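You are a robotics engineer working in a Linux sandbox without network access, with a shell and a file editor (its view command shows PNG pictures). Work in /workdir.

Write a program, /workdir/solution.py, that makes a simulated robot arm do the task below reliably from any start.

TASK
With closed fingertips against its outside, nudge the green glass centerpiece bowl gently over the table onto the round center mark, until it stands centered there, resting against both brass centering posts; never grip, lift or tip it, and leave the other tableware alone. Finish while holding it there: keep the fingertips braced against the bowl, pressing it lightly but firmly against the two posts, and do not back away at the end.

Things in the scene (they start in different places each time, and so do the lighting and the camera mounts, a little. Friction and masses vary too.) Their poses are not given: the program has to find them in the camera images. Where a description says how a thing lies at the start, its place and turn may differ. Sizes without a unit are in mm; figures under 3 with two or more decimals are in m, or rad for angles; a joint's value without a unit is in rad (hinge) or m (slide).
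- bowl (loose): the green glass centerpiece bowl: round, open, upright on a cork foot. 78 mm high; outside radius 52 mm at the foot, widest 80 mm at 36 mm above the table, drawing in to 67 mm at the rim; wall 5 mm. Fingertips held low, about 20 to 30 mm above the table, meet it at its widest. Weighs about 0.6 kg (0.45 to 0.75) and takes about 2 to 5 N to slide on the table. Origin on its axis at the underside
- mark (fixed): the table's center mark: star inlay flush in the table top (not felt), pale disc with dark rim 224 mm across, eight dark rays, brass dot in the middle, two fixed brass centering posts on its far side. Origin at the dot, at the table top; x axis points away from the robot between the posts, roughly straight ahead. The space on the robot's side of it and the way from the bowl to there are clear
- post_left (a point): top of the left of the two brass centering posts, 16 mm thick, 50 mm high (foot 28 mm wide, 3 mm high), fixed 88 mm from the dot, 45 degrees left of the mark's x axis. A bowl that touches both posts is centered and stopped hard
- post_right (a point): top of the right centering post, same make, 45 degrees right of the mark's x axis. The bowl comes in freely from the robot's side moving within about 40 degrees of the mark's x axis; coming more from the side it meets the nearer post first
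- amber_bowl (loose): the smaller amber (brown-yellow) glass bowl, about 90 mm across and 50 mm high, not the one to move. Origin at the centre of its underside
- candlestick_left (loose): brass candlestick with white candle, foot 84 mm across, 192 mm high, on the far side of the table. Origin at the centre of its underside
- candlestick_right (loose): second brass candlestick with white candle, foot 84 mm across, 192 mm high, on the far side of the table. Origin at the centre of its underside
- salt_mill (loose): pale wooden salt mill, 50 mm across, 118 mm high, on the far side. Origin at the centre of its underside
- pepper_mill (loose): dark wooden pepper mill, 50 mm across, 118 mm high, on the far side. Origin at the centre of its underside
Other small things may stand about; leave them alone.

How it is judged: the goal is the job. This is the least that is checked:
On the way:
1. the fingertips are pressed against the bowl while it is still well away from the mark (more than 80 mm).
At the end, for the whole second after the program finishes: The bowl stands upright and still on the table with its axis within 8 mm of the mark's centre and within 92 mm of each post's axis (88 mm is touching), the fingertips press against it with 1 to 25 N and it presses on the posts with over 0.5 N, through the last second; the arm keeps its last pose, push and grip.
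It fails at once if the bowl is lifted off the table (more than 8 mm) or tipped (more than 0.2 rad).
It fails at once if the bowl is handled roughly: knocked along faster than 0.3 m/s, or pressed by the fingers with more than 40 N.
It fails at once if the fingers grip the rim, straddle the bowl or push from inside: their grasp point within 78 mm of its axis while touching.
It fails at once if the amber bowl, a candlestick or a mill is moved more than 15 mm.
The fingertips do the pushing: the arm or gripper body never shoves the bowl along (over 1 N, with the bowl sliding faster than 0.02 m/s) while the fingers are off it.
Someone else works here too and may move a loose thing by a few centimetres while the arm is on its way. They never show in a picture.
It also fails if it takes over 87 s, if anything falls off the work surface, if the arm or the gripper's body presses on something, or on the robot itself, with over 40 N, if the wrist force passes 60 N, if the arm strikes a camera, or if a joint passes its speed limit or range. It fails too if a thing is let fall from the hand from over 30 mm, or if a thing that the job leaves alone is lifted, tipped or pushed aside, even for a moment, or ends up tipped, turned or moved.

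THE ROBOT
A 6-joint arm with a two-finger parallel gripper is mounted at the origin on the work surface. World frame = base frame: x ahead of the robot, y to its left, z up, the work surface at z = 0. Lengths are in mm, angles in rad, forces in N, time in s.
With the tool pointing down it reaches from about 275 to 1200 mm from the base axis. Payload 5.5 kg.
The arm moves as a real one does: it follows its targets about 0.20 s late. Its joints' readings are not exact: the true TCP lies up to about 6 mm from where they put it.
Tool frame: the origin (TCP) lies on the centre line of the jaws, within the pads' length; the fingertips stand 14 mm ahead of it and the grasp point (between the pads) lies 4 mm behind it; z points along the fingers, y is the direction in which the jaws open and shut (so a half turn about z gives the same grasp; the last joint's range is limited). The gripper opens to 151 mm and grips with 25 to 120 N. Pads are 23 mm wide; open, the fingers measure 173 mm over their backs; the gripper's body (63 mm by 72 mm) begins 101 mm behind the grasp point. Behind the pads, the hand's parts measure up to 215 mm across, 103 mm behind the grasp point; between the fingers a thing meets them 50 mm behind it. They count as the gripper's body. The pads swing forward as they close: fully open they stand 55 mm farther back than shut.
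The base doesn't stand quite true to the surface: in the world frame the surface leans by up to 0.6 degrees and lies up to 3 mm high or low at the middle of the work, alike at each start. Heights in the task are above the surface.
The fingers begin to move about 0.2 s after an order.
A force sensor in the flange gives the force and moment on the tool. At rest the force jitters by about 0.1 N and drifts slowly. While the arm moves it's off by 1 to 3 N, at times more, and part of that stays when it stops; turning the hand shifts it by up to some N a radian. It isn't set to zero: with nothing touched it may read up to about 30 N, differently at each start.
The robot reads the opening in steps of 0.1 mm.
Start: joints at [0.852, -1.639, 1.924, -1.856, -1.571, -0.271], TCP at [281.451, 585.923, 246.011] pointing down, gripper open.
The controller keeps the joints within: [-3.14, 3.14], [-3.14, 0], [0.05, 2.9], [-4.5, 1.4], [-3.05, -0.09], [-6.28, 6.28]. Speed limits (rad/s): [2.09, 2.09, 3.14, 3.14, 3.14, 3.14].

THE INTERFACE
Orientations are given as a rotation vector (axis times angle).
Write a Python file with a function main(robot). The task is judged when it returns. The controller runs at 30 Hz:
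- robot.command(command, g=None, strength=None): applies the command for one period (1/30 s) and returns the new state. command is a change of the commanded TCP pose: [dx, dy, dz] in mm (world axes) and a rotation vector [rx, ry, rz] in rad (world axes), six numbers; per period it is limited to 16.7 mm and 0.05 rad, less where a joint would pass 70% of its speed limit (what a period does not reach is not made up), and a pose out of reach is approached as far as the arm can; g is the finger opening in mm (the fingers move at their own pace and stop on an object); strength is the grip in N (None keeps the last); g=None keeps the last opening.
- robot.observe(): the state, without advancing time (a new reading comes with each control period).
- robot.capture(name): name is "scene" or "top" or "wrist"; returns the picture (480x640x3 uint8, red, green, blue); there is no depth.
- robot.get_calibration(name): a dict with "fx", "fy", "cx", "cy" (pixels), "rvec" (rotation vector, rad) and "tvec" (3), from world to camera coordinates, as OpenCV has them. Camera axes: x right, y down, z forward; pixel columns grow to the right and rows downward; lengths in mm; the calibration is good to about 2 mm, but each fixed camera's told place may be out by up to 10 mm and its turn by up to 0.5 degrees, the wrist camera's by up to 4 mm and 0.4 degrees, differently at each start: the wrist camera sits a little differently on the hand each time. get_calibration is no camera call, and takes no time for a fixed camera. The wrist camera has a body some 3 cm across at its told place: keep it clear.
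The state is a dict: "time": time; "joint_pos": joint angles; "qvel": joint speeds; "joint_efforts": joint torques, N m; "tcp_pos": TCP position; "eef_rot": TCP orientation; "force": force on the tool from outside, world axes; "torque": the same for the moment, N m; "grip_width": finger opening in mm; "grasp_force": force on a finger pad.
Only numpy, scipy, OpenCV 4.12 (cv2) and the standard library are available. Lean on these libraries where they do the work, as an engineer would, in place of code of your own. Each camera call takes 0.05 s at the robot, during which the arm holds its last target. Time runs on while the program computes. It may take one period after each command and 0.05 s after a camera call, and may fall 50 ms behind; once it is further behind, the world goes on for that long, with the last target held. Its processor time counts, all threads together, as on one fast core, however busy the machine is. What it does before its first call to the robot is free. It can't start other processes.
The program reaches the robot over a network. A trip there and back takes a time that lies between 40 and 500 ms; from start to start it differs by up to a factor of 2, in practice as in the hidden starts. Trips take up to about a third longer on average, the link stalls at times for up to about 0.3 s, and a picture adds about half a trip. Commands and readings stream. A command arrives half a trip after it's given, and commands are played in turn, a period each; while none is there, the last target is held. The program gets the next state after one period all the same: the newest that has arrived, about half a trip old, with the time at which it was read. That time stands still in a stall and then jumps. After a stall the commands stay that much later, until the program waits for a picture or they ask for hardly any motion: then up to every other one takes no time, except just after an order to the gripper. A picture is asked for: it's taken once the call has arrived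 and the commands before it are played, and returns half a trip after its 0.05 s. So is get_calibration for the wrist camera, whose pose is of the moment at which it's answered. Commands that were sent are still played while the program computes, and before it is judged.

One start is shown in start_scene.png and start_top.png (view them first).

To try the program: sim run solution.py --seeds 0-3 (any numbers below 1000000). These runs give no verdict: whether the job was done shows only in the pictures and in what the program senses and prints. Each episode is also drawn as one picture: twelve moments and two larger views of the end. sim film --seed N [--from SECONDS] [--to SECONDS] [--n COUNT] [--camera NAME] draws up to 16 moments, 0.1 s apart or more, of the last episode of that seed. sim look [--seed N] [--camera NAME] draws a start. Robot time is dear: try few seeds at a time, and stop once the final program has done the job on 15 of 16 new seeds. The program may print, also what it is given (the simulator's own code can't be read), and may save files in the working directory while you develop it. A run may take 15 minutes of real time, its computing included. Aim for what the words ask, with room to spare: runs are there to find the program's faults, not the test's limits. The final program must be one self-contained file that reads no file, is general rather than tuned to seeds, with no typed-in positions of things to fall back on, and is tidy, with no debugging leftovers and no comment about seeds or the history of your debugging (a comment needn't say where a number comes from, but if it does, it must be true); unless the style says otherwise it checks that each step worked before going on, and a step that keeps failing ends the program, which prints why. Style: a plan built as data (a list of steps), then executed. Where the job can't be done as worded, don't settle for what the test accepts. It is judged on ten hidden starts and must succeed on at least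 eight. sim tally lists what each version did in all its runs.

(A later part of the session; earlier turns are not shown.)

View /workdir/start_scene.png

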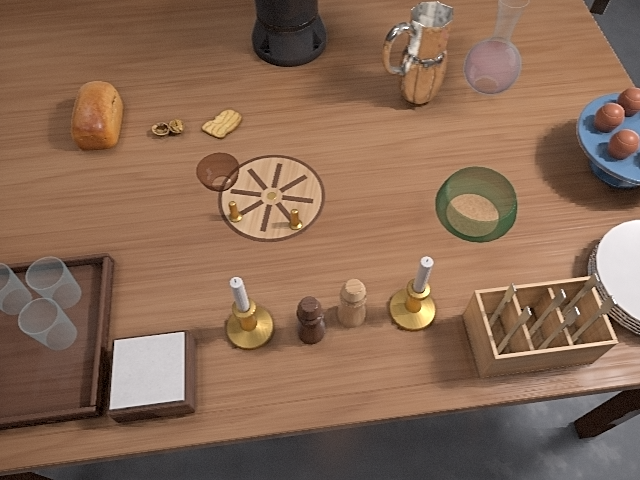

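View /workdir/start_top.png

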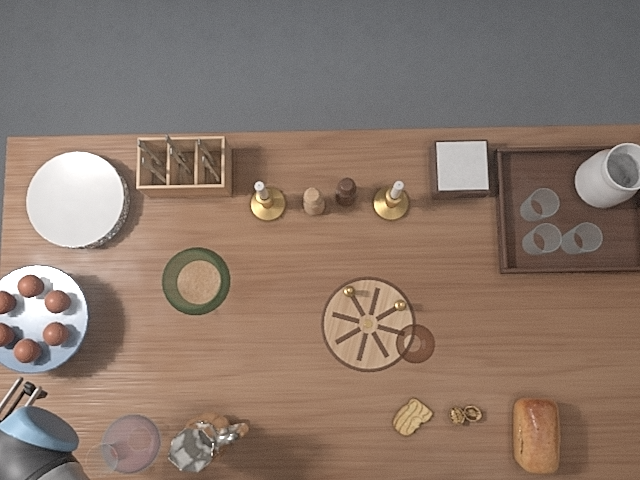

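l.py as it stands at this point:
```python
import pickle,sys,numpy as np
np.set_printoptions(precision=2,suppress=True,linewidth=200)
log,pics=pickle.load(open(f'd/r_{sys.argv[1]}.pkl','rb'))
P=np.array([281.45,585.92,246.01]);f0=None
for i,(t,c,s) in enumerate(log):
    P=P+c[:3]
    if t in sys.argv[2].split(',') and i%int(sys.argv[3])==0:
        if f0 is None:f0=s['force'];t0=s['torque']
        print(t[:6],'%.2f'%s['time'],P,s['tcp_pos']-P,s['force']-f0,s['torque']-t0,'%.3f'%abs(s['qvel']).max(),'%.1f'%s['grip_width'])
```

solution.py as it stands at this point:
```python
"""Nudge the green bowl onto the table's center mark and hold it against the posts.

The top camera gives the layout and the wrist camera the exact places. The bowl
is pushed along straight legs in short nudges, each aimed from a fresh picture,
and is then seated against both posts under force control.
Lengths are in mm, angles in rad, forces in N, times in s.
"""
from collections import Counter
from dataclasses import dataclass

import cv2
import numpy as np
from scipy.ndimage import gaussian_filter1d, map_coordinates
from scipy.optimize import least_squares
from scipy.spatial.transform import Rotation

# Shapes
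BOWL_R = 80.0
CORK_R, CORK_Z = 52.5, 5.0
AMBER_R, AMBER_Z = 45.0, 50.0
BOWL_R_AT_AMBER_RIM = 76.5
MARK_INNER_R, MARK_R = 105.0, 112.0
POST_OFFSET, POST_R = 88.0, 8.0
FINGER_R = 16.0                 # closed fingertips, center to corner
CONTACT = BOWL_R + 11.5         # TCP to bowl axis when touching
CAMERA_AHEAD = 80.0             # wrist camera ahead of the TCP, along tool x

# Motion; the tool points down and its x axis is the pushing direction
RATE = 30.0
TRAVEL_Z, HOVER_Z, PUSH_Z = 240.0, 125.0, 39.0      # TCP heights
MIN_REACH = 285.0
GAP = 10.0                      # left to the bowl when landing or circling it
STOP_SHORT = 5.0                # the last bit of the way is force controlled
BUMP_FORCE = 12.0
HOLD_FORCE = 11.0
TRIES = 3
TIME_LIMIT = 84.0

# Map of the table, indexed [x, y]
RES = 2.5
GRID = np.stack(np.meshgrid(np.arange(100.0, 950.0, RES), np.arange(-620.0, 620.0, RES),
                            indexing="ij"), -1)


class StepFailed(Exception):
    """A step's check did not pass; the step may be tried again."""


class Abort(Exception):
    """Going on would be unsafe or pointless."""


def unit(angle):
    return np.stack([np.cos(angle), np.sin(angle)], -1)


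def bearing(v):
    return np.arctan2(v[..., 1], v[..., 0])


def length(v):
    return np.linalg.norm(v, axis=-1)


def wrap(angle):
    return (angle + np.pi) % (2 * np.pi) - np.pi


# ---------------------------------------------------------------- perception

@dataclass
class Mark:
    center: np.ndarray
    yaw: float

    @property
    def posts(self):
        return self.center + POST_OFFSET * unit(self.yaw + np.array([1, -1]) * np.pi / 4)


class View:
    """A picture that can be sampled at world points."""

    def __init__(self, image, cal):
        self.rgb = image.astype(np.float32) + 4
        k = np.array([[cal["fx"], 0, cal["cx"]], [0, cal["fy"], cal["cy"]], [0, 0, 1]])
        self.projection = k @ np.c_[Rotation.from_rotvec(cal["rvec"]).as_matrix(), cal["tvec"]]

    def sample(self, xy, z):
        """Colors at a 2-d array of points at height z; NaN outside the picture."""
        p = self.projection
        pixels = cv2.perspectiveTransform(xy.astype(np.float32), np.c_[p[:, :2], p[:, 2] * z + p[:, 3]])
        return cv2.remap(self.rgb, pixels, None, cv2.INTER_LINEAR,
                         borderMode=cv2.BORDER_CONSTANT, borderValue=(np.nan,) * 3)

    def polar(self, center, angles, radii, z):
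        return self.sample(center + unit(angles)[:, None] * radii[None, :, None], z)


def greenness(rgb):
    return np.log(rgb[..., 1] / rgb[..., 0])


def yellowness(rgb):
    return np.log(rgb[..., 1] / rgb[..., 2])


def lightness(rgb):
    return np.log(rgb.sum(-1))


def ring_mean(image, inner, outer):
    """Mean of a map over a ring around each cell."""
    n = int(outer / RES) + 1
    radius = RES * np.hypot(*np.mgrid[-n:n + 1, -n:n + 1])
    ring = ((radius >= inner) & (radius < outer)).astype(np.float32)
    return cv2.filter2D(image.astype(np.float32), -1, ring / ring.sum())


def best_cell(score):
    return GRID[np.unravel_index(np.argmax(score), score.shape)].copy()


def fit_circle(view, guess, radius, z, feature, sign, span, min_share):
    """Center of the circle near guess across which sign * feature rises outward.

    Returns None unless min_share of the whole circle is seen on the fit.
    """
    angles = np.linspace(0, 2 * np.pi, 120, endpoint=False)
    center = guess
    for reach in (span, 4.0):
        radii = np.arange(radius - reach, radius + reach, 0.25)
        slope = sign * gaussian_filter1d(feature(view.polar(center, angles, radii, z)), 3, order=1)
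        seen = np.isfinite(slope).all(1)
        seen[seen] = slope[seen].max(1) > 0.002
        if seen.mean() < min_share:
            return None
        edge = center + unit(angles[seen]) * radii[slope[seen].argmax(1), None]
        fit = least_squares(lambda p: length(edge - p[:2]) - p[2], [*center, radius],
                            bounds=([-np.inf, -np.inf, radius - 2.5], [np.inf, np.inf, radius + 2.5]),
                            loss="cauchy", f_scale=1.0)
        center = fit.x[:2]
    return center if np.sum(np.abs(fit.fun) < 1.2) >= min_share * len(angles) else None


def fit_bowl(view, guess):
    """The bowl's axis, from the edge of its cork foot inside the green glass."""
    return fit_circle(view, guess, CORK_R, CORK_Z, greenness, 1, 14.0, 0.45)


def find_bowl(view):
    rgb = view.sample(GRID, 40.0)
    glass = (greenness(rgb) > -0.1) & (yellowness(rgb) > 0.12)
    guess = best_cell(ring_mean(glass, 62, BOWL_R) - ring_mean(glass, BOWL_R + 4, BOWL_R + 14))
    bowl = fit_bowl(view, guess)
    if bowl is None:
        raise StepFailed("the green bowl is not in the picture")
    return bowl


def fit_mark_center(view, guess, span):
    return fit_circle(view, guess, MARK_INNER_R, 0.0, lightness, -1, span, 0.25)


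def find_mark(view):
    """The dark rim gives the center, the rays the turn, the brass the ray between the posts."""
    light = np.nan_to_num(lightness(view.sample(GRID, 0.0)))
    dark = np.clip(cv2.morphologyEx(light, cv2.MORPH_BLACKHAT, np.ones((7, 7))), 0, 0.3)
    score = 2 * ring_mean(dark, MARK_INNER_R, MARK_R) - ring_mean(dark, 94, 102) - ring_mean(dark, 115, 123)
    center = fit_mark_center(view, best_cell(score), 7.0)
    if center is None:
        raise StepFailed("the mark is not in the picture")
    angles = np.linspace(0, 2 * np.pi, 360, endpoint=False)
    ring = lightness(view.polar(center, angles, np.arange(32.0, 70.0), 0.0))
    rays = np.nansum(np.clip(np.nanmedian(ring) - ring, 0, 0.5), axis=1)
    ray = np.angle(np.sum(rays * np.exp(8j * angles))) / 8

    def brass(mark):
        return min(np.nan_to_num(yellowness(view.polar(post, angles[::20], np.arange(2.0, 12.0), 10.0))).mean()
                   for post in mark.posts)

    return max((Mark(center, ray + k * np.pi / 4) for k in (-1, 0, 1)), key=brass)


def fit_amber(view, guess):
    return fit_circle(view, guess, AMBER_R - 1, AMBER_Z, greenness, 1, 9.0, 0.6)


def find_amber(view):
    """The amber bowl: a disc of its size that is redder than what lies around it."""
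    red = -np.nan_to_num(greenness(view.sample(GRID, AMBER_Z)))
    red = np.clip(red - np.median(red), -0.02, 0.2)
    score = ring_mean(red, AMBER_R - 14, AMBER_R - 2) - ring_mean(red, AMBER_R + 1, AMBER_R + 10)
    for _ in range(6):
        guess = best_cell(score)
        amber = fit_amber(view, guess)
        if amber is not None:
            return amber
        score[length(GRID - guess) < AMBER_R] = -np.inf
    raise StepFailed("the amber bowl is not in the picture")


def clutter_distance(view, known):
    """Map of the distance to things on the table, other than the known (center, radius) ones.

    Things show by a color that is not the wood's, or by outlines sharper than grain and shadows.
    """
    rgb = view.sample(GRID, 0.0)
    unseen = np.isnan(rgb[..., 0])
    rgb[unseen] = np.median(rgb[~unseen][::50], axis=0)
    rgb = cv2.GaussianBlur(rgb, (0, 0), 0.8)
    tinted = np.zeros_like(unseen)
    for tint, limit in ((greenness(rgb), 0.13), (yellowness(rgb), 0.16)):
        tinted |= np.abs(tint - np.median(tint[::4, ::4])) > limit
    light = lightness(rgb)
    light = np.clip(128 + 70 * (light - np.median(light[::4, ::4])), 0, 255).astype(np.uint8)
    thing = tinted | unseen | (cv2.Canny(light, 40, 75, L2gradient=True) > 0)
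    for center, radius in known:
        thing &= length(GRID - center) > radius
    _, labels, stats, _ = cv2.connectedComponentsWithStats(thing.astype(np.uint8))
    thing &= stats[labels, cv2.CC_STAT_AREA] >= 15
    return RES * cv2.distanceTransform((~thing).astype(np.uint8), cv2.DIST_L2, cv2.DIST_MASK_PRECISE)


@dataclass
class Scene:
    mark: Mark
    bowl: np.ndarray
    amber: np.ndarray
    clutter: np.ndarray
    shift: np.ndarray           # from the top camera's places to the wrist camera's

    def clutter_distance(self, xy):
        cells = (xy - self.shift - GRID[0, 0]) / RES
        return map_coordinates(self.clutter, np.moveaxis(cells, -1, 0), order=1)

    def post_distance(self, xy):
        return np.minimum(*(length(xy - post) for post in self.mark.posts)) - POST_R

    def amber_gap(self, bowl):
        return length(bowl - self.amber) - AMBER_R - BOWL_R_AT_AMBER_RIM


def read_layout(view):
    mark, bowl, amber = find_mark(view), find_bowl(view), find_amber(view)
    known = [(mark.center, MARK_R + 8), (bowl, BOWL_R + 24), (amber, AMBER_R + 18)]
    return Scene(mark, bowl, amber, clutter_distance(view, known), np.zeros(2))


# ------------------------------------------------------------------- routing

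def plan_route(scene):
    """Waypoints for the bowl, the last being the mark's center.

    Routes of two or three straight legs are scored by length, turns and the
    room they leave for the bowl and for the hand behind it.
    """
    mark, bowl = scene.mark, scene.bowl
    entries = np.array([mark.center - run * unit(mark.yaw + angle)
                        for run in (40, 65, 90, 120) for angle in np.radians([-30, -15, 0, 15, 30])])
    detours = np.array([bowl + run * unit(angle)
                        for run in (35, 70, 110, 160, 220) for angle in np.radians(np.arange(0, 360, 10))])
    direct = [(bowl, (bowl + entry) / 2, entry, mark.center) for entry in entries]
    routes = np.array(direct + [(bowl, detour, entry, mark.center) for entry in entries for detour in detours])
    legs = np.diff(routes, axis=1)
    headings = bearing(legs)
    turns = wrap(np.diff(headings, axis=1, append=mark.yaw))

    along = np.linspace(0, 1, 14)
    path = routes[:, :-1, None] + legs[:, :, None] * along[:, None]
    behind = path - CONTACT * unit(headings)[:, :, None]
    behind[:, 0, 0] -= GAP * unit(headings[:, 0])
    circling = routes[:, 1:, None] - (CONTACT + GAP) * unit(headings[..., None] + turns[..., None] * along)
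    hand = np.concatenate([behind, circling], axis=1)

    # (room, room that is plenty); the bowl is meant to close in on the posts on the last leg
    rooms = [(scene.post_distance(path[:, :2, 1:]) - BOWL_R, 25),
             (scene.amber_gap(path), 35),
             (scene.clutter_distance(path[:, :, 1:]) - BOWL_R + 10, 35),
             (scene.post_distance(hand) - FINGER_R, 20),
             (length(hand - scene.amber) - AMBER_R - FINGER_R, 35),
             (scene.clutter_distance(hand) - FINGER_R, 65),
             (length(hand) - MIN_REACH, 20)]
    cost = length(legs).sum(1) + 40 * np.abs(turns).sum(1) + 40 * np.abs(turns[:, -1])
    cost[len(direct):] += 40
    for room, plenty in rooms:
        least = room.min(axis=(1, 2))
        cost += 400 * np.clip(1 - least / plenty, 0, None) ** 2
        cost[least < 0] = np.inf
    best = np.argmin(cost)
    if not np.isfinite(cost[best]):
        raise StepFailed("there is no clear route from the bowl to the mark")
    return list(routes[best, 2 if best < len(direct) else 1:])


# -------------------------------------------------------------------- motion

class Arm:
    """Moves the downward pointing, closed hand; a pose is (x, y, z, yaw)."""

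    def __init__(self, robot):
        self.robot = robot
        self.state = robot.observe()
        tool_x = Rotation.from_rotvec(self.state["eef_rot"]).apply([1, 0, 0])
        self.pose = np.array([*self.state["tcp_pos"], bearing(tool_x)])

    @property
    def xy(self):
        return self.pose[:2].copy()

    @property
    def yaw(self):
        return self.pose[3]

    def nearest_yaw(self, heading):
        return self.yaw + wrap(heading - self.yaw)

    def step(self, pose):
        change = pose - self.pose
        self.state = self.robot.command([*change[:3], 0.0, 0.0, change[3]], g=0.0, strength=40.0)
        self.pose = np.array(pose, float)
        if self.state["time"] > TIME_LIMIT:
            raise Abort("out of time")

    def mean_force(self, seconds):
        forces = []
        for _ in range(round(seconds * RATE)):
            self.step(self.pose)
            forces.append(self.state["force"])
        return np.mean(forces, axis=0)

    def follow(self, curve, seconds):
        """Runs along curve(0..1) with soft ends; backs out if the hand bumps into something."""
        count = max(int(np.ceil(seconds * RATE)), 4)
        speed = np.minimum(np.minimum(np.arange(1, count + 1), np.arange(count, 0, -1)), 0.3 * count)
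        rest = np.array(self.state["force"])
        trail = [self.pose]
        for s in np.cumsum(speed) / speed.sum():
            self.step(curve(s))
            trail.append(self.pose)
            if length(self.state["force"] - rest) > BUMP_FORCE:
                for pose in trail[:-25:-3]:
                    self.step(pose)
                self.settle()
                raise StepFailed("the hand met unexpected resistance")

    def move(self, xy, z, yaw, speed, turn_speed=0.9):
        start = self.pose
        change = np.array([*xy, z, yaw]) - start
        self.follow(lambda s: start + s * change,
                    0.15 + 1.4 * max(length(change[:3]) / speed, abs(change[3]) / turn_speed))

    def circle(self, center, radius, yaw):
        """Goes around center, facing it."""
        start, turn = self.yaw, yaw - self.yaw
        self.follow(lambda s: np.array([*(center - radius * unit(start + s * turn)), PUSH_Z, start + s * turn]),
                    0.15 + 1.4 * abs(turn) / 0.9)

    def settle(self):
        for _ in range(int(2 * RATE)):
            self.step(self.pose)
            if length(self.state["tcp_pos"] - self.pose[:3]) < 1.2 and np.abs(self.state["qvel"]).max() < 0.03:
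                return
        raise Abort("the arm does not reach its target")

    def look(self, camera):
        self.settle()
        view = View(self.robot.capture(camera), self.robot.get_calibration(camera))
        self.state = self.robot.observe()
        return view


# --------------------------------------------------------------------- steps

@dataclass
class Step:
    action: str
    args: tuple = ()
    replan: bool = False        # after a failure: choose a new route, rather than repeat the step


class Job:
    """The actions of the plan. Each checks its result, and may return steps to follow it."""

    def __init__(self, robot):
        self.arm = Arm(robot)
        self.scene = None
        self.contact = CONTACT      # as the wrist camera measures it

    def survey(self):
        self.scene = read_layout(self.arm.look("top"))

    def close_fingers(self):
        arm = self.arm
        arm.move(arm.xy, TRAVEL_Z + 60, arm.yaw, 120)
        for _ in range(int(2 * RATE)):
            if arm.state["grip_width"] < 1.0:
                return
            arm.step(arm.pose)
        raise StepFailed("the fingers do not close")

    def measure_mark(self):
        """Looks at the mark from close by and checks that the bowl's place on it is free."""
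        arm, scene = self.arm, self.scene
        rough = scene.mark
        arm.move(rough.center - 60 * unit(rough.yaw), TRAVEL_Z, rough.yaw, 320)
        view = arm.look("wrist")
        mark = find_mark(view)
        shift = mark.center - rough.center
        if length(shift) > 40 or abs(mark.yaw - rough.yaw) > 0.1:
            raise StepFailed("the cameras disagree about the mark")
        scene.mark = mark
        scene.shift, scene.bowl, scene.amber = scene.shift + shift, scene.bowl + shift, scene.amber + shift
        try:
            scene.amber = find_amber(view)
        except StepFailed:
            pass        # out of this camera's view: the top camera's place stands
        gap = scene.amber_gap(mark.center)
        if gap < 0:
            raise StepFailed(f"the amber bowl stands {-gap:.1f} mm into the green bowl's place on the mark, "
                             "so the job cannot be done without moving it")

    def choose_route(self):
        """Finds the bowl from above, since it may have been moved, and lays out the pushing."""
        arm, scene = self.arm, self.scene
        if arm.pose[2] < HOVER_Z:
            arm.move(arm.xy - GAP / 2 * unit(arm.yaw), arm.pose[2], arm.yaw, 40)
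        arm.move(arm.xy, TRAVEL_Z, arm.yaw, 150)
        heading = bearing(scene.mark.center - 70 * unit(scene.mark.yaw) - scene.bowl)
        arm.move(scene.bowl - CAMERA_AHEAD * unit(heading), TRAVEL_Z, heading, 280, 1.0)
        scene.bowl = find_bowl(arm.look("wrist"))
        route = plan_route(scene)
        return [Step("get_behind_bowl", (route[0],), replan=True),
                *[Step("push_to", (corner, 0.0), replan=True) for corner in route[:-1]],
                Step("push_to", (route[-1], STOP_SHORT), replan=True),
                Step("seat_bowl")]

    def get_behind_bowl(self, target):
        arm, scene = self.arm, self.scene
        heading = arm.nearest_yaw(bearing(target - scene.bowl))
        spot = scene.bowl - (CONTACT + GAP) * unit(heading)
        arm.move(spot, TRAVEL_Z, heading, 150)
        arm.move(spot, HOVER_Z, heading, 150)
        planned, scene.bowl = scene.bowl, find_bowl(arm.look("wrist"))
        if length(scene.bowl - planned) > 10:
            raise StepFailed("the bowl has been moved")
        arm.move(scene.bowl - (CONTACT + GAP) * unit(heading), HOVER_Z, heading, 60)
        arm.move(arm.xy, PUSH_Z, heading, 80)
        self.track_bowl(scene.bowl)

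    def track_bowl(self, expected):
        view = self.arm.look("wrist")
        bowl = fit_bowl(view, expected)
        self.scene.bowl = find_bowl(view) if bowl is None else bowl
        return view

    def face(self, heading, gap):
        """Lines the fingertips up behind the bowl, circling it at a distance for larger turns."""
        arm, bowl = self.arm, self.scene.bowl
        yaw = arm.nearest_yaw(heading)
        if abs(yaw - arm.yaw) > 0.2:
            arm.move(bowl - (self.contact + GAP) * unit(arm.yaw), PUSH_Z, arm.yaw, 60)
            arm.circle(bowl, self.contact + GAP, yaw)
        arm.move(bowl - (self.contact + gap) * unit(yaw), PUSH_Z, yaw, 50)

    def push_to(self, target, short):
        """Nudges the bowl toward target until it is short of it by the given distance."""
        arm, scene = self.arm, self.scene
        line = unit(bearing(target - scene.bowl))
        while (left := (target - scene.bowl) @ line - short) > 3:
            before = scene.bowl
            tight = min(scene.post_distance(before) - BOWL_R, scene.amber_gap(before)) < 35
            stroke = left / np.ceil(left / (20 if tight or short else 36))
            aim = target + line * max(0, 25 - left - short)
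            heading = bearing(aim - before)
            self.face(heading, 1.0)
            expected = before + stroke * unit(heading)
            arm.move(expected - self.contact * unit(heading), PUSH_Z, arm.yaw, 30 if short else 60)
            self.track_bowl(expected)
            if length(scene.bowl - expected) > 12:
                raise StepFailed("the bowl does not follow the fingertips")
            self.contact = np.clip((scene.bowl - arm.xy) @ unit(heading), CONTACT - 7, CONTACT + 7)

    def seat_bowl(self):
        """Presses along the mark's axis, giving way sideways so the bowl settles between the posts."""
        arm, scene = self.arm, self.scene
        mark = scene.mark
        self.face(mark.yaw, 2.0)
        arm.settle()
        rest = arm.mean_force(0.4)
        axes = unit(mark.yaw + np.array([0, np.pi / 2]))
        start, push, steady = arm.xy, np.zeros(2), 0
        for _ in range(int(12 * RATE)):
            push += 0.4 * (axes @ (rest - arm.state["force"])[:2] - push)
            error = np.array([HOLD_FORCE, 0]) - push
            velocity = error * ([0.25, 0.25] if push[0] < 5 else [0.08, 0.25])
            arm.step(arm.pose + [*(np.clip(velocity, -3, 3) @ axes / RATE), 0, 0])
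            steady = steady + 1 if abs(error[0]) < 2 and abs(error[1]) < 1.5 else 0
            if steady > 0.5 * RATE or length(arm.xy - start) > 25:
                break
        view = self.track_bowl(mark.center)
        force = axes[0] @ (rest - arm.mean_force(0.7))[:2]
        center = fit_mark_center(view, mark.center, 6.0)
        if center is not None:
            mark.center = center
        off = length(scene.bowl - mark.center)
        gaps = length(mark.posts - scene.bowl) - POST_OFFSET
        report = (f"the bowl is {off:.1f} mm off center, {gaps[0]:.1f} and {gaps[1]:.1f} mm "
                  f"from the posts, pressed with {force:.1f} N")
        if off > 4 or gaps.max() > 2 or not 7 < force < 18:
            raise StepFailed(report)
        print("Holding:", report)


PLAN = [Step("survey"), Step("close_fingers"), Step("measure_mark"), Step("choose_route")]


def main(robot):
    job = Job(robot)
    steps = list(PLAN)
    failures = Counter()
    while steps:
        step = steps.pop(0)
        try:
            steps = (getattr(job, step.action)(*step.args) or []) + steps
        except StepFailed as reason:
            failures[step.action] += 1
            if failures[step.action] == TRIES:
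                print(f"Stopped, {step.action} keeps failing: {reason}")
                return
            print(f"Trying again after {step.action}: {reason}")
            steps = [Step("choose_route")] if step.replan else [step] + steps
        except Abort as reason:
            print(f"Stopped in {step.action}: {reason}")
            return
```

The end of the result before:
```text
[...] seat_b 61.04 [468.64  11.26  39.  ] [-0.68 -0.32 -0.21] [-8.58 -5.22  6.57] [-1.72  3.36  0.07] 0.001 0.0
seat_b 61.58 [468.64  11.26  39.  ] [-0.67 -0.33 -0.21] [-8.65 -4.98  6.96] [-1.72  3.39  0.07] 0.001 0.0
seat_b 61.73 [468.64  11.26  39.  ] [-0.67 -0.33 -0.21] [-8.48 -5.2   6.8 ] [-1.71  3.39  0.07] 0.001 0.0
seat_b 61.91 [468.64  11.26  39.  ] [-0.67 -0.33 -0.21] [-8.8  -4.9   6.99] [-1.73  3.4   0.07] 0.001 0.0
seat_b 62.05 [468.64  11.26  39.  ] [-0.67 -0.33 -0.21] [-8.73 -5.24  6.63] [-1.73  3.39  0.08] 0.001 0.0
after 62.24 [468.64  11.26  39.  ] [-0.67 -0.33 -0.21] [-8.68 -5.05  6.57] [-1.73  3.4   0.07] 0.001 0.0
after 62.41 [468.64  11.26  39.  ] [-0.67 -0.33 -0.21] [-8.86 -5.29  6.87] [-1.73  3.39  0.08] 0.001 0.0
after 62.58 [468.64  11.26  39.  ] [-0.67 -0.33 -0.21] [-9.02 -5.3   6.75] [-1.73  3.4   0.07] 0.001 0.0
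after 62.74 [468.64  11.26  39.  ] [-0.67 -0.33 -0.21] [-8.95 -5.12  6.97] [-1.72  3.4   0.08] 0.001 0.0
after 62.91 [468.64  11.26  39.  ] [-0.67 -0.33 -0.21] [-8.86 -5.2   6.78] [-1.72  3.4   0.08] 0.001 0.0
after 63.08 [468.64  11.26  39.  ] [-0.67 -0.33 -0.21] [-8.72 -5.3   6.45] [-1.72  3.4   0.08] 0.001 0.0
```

```bash
cd /workdir; python3 - <<'E'
s=open('solution.py').read()
a=s.index('    def follow(self');b=s.index('    def move(self')
s=s[:a]+'''    def follow(self, curve, seconds):
        """Runs along curve(0..1) with soft ends; backs out if the hand bumps into something.

        The force reading drifts as the arm moves, so a bump is a rise within half a second.
        """
        count = max(int(np.ceil(seconds * RATE)), 4)
        speed = np.minimum(np.minimum(np.arange(1, count + 1), np.arange(count, 0, -1)), 0.3 * count)
        forces = deque([np.array(self.state["force"])], maxlen=int(RATE / 2))
        trail = [self.pose]
        for s in np.cumsum(speed) / speed.sum():
            self.step(curve(s))
            forces.append(np.array(self.state["force"]))
            if length(forces[-1] - forces[0]) > BUMP_FORCE:
                for pose in reversed(trail[-int(RATE):]):
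                    self.step(pose)
                raise StepFailed("the hand met unexpected resistance")
            trail.append(self.pose)

'''+s[b:]
s=s.replace("import Counter","import Counter, deque")
a=s.index('        axes = unit(mark.yaw + np');b=s.index('        center = fit_mark_center(view, mark.center, 6.0)')
s=s[:a]+'''        axes = Rotation.from_euler("z", mark.yaw).as_matrix().T
        start, push, steady = arm.xy, np.zeros(3), 0
        while steady < 0.5 * RATE:
            push += 0.4 * (axes @ (rest - arm.state["force"]) - push)
            error = HOLD_FORCE - push
            gain = [0.3, 0.12, 0.0] if push[0] < 6 else [0.08, 0.12, 0.04]      # mm/s per N
            arm.step(arm.pose + [*(np.clip(gain * error, -3, 3) @ axes / RATE), 0])
            steady = steady + 1 if np.all(np.abs(error) < [2, 1.5, 3]) else 0
            if length(arm.xy - start) > 25 or arm.state["time"] > deadline:
                break
        view = self.track_bowl(mark.center)
        force = axes[0] @ (rest - arm.mean_force(0.7))
'''+s[b:]
s=s.replace('''        rest = arm.mean_force(0.4)
''','''        rest = arm.mean_force(0.4)
        deadline = arm.state["time"] + 9
''')
s=s.replace("HOLD_FORCE = 11.0","HOLD_FORCE = np.array([11.0, 0.0, -1.5])            # on the bowl, in the mark's axes")
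s=s.replace("(20 if tight or short else 36)","(20 if short else 26 if tight else 40)")
open('solution.py','w').write(s)
E
sed -i 's/^VERB=1/VERB=0/' wrap.txt; cat solution.py wrap.txt > dev.py; sim run dev.py --seeds 0;sim run dev.py --seeds 18; sim run dev.py --seeds 11;sim run dev.py --seeds 31; sim run dev.py --seeds 35
```

```text
seed 0: ran (13.92 s, 0.84 s of it while the program computed)
  peaks (forces smoothed over 0.04 s; joint_speed as a share of its limit): {'wrist_N': 0.73, 'joint_speed': 0.4}
  printed:
    survey 0.2 () bowl [ 492.6 -270.2] mark [622.  -57.4] -19 ambergap 184.0
    close_fingers 1.2 () bowl [ 492.6 -270.2]
    measure_mark 5.1 () bowl [ 487.6 -270.7] mark [617.  -57.9] -18 ambergap 104.3
    Trying again after choose_route: there is no clear route from the bowl to the mark
    Trying again after choose_route: there is no clear route from the bowl to the mark
    Stopped, choose_route keeps failing: there is no clear route from the bowl to the mark
    tag 617_-57
seed 0 drawn, picture: /workdir/pics/film_13_0.png
1 run
seed 18: ran (64.74 s, 0.93 s of it while the program computed)
  peaks (forces smoothed over 0.04 s; joint_speed as a share of its limit): {'wrist_N': 15.28, 'joint_speed': 0.44}; upsets: ['bowl was moved 35 mm at 9.7 s']
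  printed:
    survey 0.2 () bowl [ 522.7 -260.8] mark [572.3 112.2] -12 ambergap 8.7
    close_fingers 1.2 () bowl [ 522.7 -260.8]
    measure_mark 4.6 () bowl [ 520.4 -265.8] mark [570.1 107.2] -12 ambergap 8.7
    choose_route 8.2 () bowl [ 526.6 -273.4]
    Trying again after get_behind_bowl: the bowl has been moved
    choose_route 13.3 () bowl [ 557.7 -255.6]
    get_behind_bowl 19.2 (array([ 504.1, -210.6]),) bowl [ 558.  -251.8]
    push_to 23.3 (array([ 504.1, -210.6]), 0.0) bowl [ 502.6 -215.1]
    push_to 42.1 (array([508.4,  86.8]), 0.0) bowl [506.4  86.8]
    push_to 51.7 (array([570.1, 107.2]), 5.0) bowl [565.2 104.2]
    Stopped in seat_bowl: the arm does not reach its target
    tag 570_107
seed 18 drawn, picture: /workdir/pics/film_14_18.png
1 run
seed 11: ran (13.44 s, 0.98 s of it while the program computed)
  peaks (forces smoothed over 0.04 s; joint_speed as a share of its limit): {'wrist_N': 2.53, 'joint_speed': 0.44}
  printed:
    survey 0.2 () bowl [455.3 191.5] mark [606.7 -85.2] -1 ambergap 2.7
    close_fingers 1.3 () bowl [455.3 191.5]
    measure_mark 5.4 () bowl [466.6 187.5] mark [618.  -89.2] -1 ambergap 160.6
    Trying again after choose_route: there is no clear route from the bowl to the mark
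    Trying again after choose_route: there is no clear route from the bowl to the mark
    Stopped, choose_route keeps failing: there is no clear route from the bowl to the mark
    tag 618_-89
seed 11 drawn, picture: /workdir/pics/film_15_11.png
1 run
seed 31: ran (14.09 s, 0.69 s of it while the program computed)
  peaks (forces smoothed over 0.04 s; joint_speed as a share of its limit): {'wrist_N': 0.84, 'joint_speed': 0.42}; upsets: ['bowl was moved 18 mm at 7.6 s']
  printed:
    survey 0.2 () bowl [587.1 271.7] mark [ 596.5 -128.9] -13 ambergap 0.9
    close_fingers 1.2 () bowl [587.1 271.7]
    measure_mark 5.4 () bowl [578.  262.5] mark [ 587.5 -138.2] -13 ambergap 237.8
    Trying again after choose_route: there is no clear route from the bowl to the mark
    Trying again after choose_route: there is no clear route from the bowl to the mark
    Stopped, choose_route keeps failing: there is no clear route from the bowl to the mark
    tag 587_-138
seed 31 drawn, picture: /workdir/pics/film_16_31.png
1 run
seed 35: ran (13.84 s, 0.68 s of it while the program computed)
  peaks (forces smoothed over 0.04 s; joint_speed as a share of its limit): {'wrist_N': 2.53, 'joint_speed': 0.34}; upsets: ['bowl was moved 22 mm at 4.8 s']
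  printed:
    survey 0.2 () bowl [ 590.7 -273. ] mark [554.6 -95.4] 12 ambergap 188.3
    close_fingers 1.2 () bowl [ 590.7 -273. ]
    measure_mark 5.3 () bowl [ 591.1 -275.6] mark [554.9 -98. ] 12 ambergap 61.4
    Trying again after choose_route: there is no clear route from the bowl to the mark
    Trying again after choose_route: there is no clear route from the bowl to the mark
    Stopped, choose_route keeps failing: there is no clear route from the bowl to the mark
    tag 554_-97
seed 35 drawn, picture: /workdir/pics/film_17_35.png
1 run
```

```bash
cd /workdir; python3 l.py 570_107 seat_bowl,after 6; python3 - <<'E'
import pickle,cv2,numpy as np
o=[]
for t in ['617_-57','618_-89','587_-138','554_-97']:
    log,pics=pickle.load(open(f'd/r_{t}.pkl','rb'));o.append(pics[1][1][...,::-1])
log,pics=pickle.load(open(f'd/r_570_107.pkl','rb'));o+=[pics[-1][1][...,::-1],pics[-2][1][...,::-1]]
cv2.imwrite('a.png',np.vstack([np.hstack(o[:3]),np.hstack(o[3:])]))
E
```

View /workdir/a.png

```text
seat_b 51.70 [481.4   75.27  39.  ] [ 0.13  0.11 -0.06] [0. 0. 0.] [0. 0. 0.] 0.001 0.0
seat_b 51.90 [476.16  72.77  39.  ] [ 5.29  2.49 -0.04] [ 1.    0.25 -0.3 ] [ 0.11 -0.36 -0.01] 0.010 0.0
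seat_b 52.10 [472.51  71.32  39.  ] [6.1  2.61 0.01] [ 1.59  0.44 -0.93] [ 0.14 -0.53 -0.02] 0.052 0.0
seat_b 52.29 [470.43  77.89  39.  ] [ 3.76 -5.98 -0.01] [ 1.68  0.12 -1.  ] [ 0.09 -0.49 -0.03] 0.035 0.0
seat_b 52.50 [467.69  91.44  39.  ] [  4.03 -16.89   0.01] [ 2.19 -0.25 -0.94] [ 0.07 -0.52 -0.03] 0.430 0.0
seat_b 52.68 [466.87 105.66  39.  ] [  2.39 -21.9   -0.  ] [ 2.62  0.12 -1.03] [ 0.11 -0.51 -0.04] 0.777 0.0
seat_b 52.89 [467.96 118.86  39.  ] [ -0.58 -21.05  -0.  ] [ 1.96  0.01 -0.49] [ 0.14 -0.52 -0.08] 0.865 0.0
seat_b 53.09 [468.91 124.14  39.  ] [ -1.44 -12.47   0.  ] [ 3.    1.26 -1.34] [ 0.19 -0.52 -0.14] 0.789 -0.0
seat_b 53.28 [472.83 123.32  39.  ] [-4.38 -2.42  0.01] [ 4.19  0.3  -0.54] [ 0.22 -0.54 -0.18] 0.367 -0.0
seat_b 53.50 [476.74 122.51  39.  ] [-5.97  0.88 -0.01] [ 3.63 -0.19 -1.41] [ 0.16 -0.52 -0.19] 0.047 0.0
seat_b 53.70 [476.74 122.51  39.  ] [-1.76  0.3   0.02] [ 3.65  0.1  -1.07] [ 0.15 -0.57 -0.2 ] 0.032 0.0
seat_b 53.90 [476.74 122.51  39.  ] [-0.23  0.04 -0.  ] [ 3.62 -0.17 -0.65] [ 0.15 -0.55 -0.19] 0.006 -0.0
seat_b 54.10 [476.74 122.51  39.  ] [-0.04  0.01 -0.01] [ 3.31  0.06 -0.58] [ 0.17 -0.48 -0.19] 0.001 0.0
seat_b 54.29 [477.13 122.43  39.  ] [-0.42  0.09 -0.01] [ 2.89  0.07 -0.74] [ 0.16 -0.47 -0.19] 0.000 0.0
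seat_b 54.49 [477.72 122.31  39.  ] [-0.88  0.19 -0.03] [ 2.86  0.49 -0.53] [ 0.22 -0.25 -0.18] 0.004 0.0
seat_b 54.70 [478.3  122.19  39.  ] [-1.01  0.22 -0.07] [ 2.24  0.46 -0.33] [ 0.29 -0.03 -0.19] 0.005 0.0
seat_b 54.85 [478.87 122.08  39.  ] [-1.15  0.25 -0.07] [ 2.55  0.64 -0.12] [ 0.3  -0.04 -0.19] 0.005 0.0
seat_b 55.09 [479.44 121.96  39.  ] [-1.1   0.25 -0.09] [1.88 0.67 0.21] [ 0.36  0.15 -0.17] 0.004 0.0
seat_b 55.29 [479.99 121.85  39.  ] [-1.04  0.23 -0.09] [1.57 1.21 0.23] [ 0.36  0.14 -0.18] 0.005 0.0
seat_b 55.48 [480.52 121.75  39.  ] [-1.07  0.24 -0.09] [1.79 0.79 0.16] [ 0.36  0.14 -0.16] 0.005 0.0
seat_b 55.70 [481.05 121.64  39.  ] [-1.01  0.23 -0.09] [1.43 0.44 0.22] [ 0.36  0.15 -0.17] 0.004 0.0
seat_b 55.90 [481.58 121.54  39.  ] [-0.95  0.22 -0.09] [1.39 1.02 0.66] [ 0.37  0.16 -0.17] 0.007 0.0
seat_b 56.10 [482.1  121.44  39.  ] [-0.93  0.21 -0.09] [1.59 1.01 0.49] [ 0.38  0.16 -0.17] 0.005 0.0
seat_b 56.30 [482.62 121.34  39.  ] [-0.94  0.21 -0.09] [1.11 1.19 0.2 ] [ 0.38  0.16 -0.18] 0.005 0.0
seat_b 56.50 [483.13 121.24  39.  ] [-0.94  0.21 -0.09] [1.48 0.85 0.58] [ 0.38  0.16 -0.17] 0.004 0.0
seat_b 56.67 [483.62 121.15  39.  ] [-1.15  0.25 -0.13] [-0.24  0.9   2.07] [ 0.5   0.82 -0.16] 0.005 0.0
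seat_b 56.89 [483.96 121.08  39.  ] [-1.14  0.26 -0.22] [-3.54  1.46  5.13] [ 0.67  2.14 -0.14] 0.005 -0.0
seat_b 57.09 [484.   121.07  39.04] [-0.94  0.23 -0.33] [-6.75  2.03  8.59] [ 0.83  3.38 -0.11] 0.002 -0.0
seat_b 57.30 [484.   121.05  39.11] [-0.87  0.23 -0.4 ] [-7.95  1.76  9.35] [ 0.87  3.76 -0.11] 0.001 -0.0
seat_b 57.48 [483.99 121.04  39.18] [-0.86  0.23 -0.45] [-7.68  1.87  8.8 ] [ 0.88  3.69 -0.11] 0.002 -0.0
seat_b 57.70 [483.98 121.03  39.24] [-0.87  0.23 -0.47] [-7.03  1.84  7.6 ] [ 0.86  3.46 -0.11] 0.001 -0.0
seat_b 57.89 [483.98 121.02  39.29] [-0.89  0.23 -0.49] [-6.5   1.68  6.54] [ 0.84  3.25 -0.11] 0.002 -0.0
seat_b 58.10 [483.99 121.01  39.34] [-0.92  0.23 -0.5 ] [-6.12  1.85  5.87] [ 0.84  3.07 -0.11] 0.001 -0.0
seat_b 58.30 [484.01 121.    39.38] [-0.95  0.23 -0.51] [-5.72  1.91  5.1 ] [ 0.85  2.97 -0.12] 0.002 -0.0
seat_b 58.50 [484.04 120.99  39.41] [-0.98  0.24 -0.52] [-5.66  1.77  4.57] [ 0.84  2.91 -0.12] 0.001 -0.0
seat_b 58.68 [484.07 120.98  39.44] [-1.    0.24 -0.54] [-5.86  1.9   4.26] [ 0.85  2.89 -0.12] 0.001 -0.0
seat_b 58.90 [484.09 120.97  39.47] [-1.03  0.24 -0.55] [-5.53  1.89  3.82] [ 0.86  2.88 -0.12] 0.002 -0.0
seat_b 59.09 [484.12 120.96  39.49] [-1.05  0.25 -0.57] [-5.66  1.79  3.77] [ 0.87  2.89 -0.12] 0.001 -0.0
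seat_b 59.27 [484.14 120.95  39.52] [-1.07  0.25 -0.58] [-5.5   1.76  3.57] [ 0.87  2.9  -0.12] 0.002 -0.0
seat_b 59.49 [484.17 120.94  39.54] [-1.1   0.26 -0.6 ] [-5.52  2.01  3.34] [ 0.88  2.91 -0.13] 0.001 -0.0
seat_b 59.67 [484.19 120.93  39.56] [-1.12  0.26 -0.61] [-5.54  1.95  3.51] [ 0.88  2.93 -0.11] 0.001 -0.0
seat_b 59.90 [484.19 120.93  39.56] [-1.11  0.26 -0.6 ] [-6.    2.05  3.07] [ 0.92  2.98 -0.12] 0.001 -0.0
seat_b 60.09 [484.19 120.93  39.56] [-1.11  0.25 -0.6 ] [-5.81  2.06  3.44] [ 0.92  2.98 -0.11] 0.001 -0.0
seat_b 60.29 [484.19 120.93  39.56] [-1.11  0.26 -0.6 ] [-5.56  1.97  3.13] [ 0.92  2.98 -0.12] 0.001 -0.0
seat_b 60.50 [484.19 120.93  39.56] [-1.11  0.25 -0.6 ] [-5.91  1.85  3.2 ] [ 0.92  2.98 -0.12] 0.001 -0.0
seat_b 60.69 [484.19 120.93  39.56] [-1.11  0.25 -0.6 ] [-5.41  2.09  3.24] [ 0.92  2.98 -0.12] 0.001 -0.0
seat_b 60.88 [484.19 120.93  39.56] [-1.11  0.25 -0.6 ] [-5.89  2.11  3.14] [ 0.92  2.98 -0.12] 0.001 -0.0
seat_b 61.10 [484.19 120.93  39.56] [-1.11  0.25 -0.6 ] [-5.79  2.16  3.29] [ 0.91  2.98 -0.12] 0.001 -0.0
seat_b 61.28 [484.19 120.93  39.56] [-1.11  0.25 -0.6 ] [-5.7   2.06  3.21] [ 0.93  2.98 -0.11] 0.001 -0.0
seat_b 61.49 [484.19 120.93  39.56] [-1.11  0.25 -0.6 ] [-5.99  2.14  3.18] [ 0.92  2.98 -0.12] 0.001 -0.0
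seat_b 61.69 [484.19 120.93  39.56] [-1.11  0.25 -0.6 ] [-5.88  2.04  3.32] [ 0.91  2.98 -0.12] 0.001 -0.0
after 61.88 [484.19 120.93  39.56] [-1.11  0.25 -0.6 ] [-5.69  1.93  3.21] [ 0.92  2.99 -0.12] 0.001 -0.0
after 62.10 [484.19 120.93  39.56] [-1.11  0.25 -0.6 ] [-5.69  2.02  3.08] [ 0.92  2.98 -0.12] 0.001 -0.0
after 62.30 [484.19 120.93  39.56] [-1.11  0.25 -0.6 ] [-5.99  1.93  3.1 ] [ 0.92  2.98 -0.11] 0.001 -0.0
after 62.49 [484.19 120.93  39.56] [-1.11  0.25 -0.6 ] [-5.55  1.96  3.4 ] [ 0.92  2.98 -0.12] 0.001 -0.0
after 62.70 [484.19 120.93  39.56] [-1.11  0.25 -0.6 ] [-5.91  2.01  3.14] [ 0.92  2.98 -0.12] 0.001 -0.0
```

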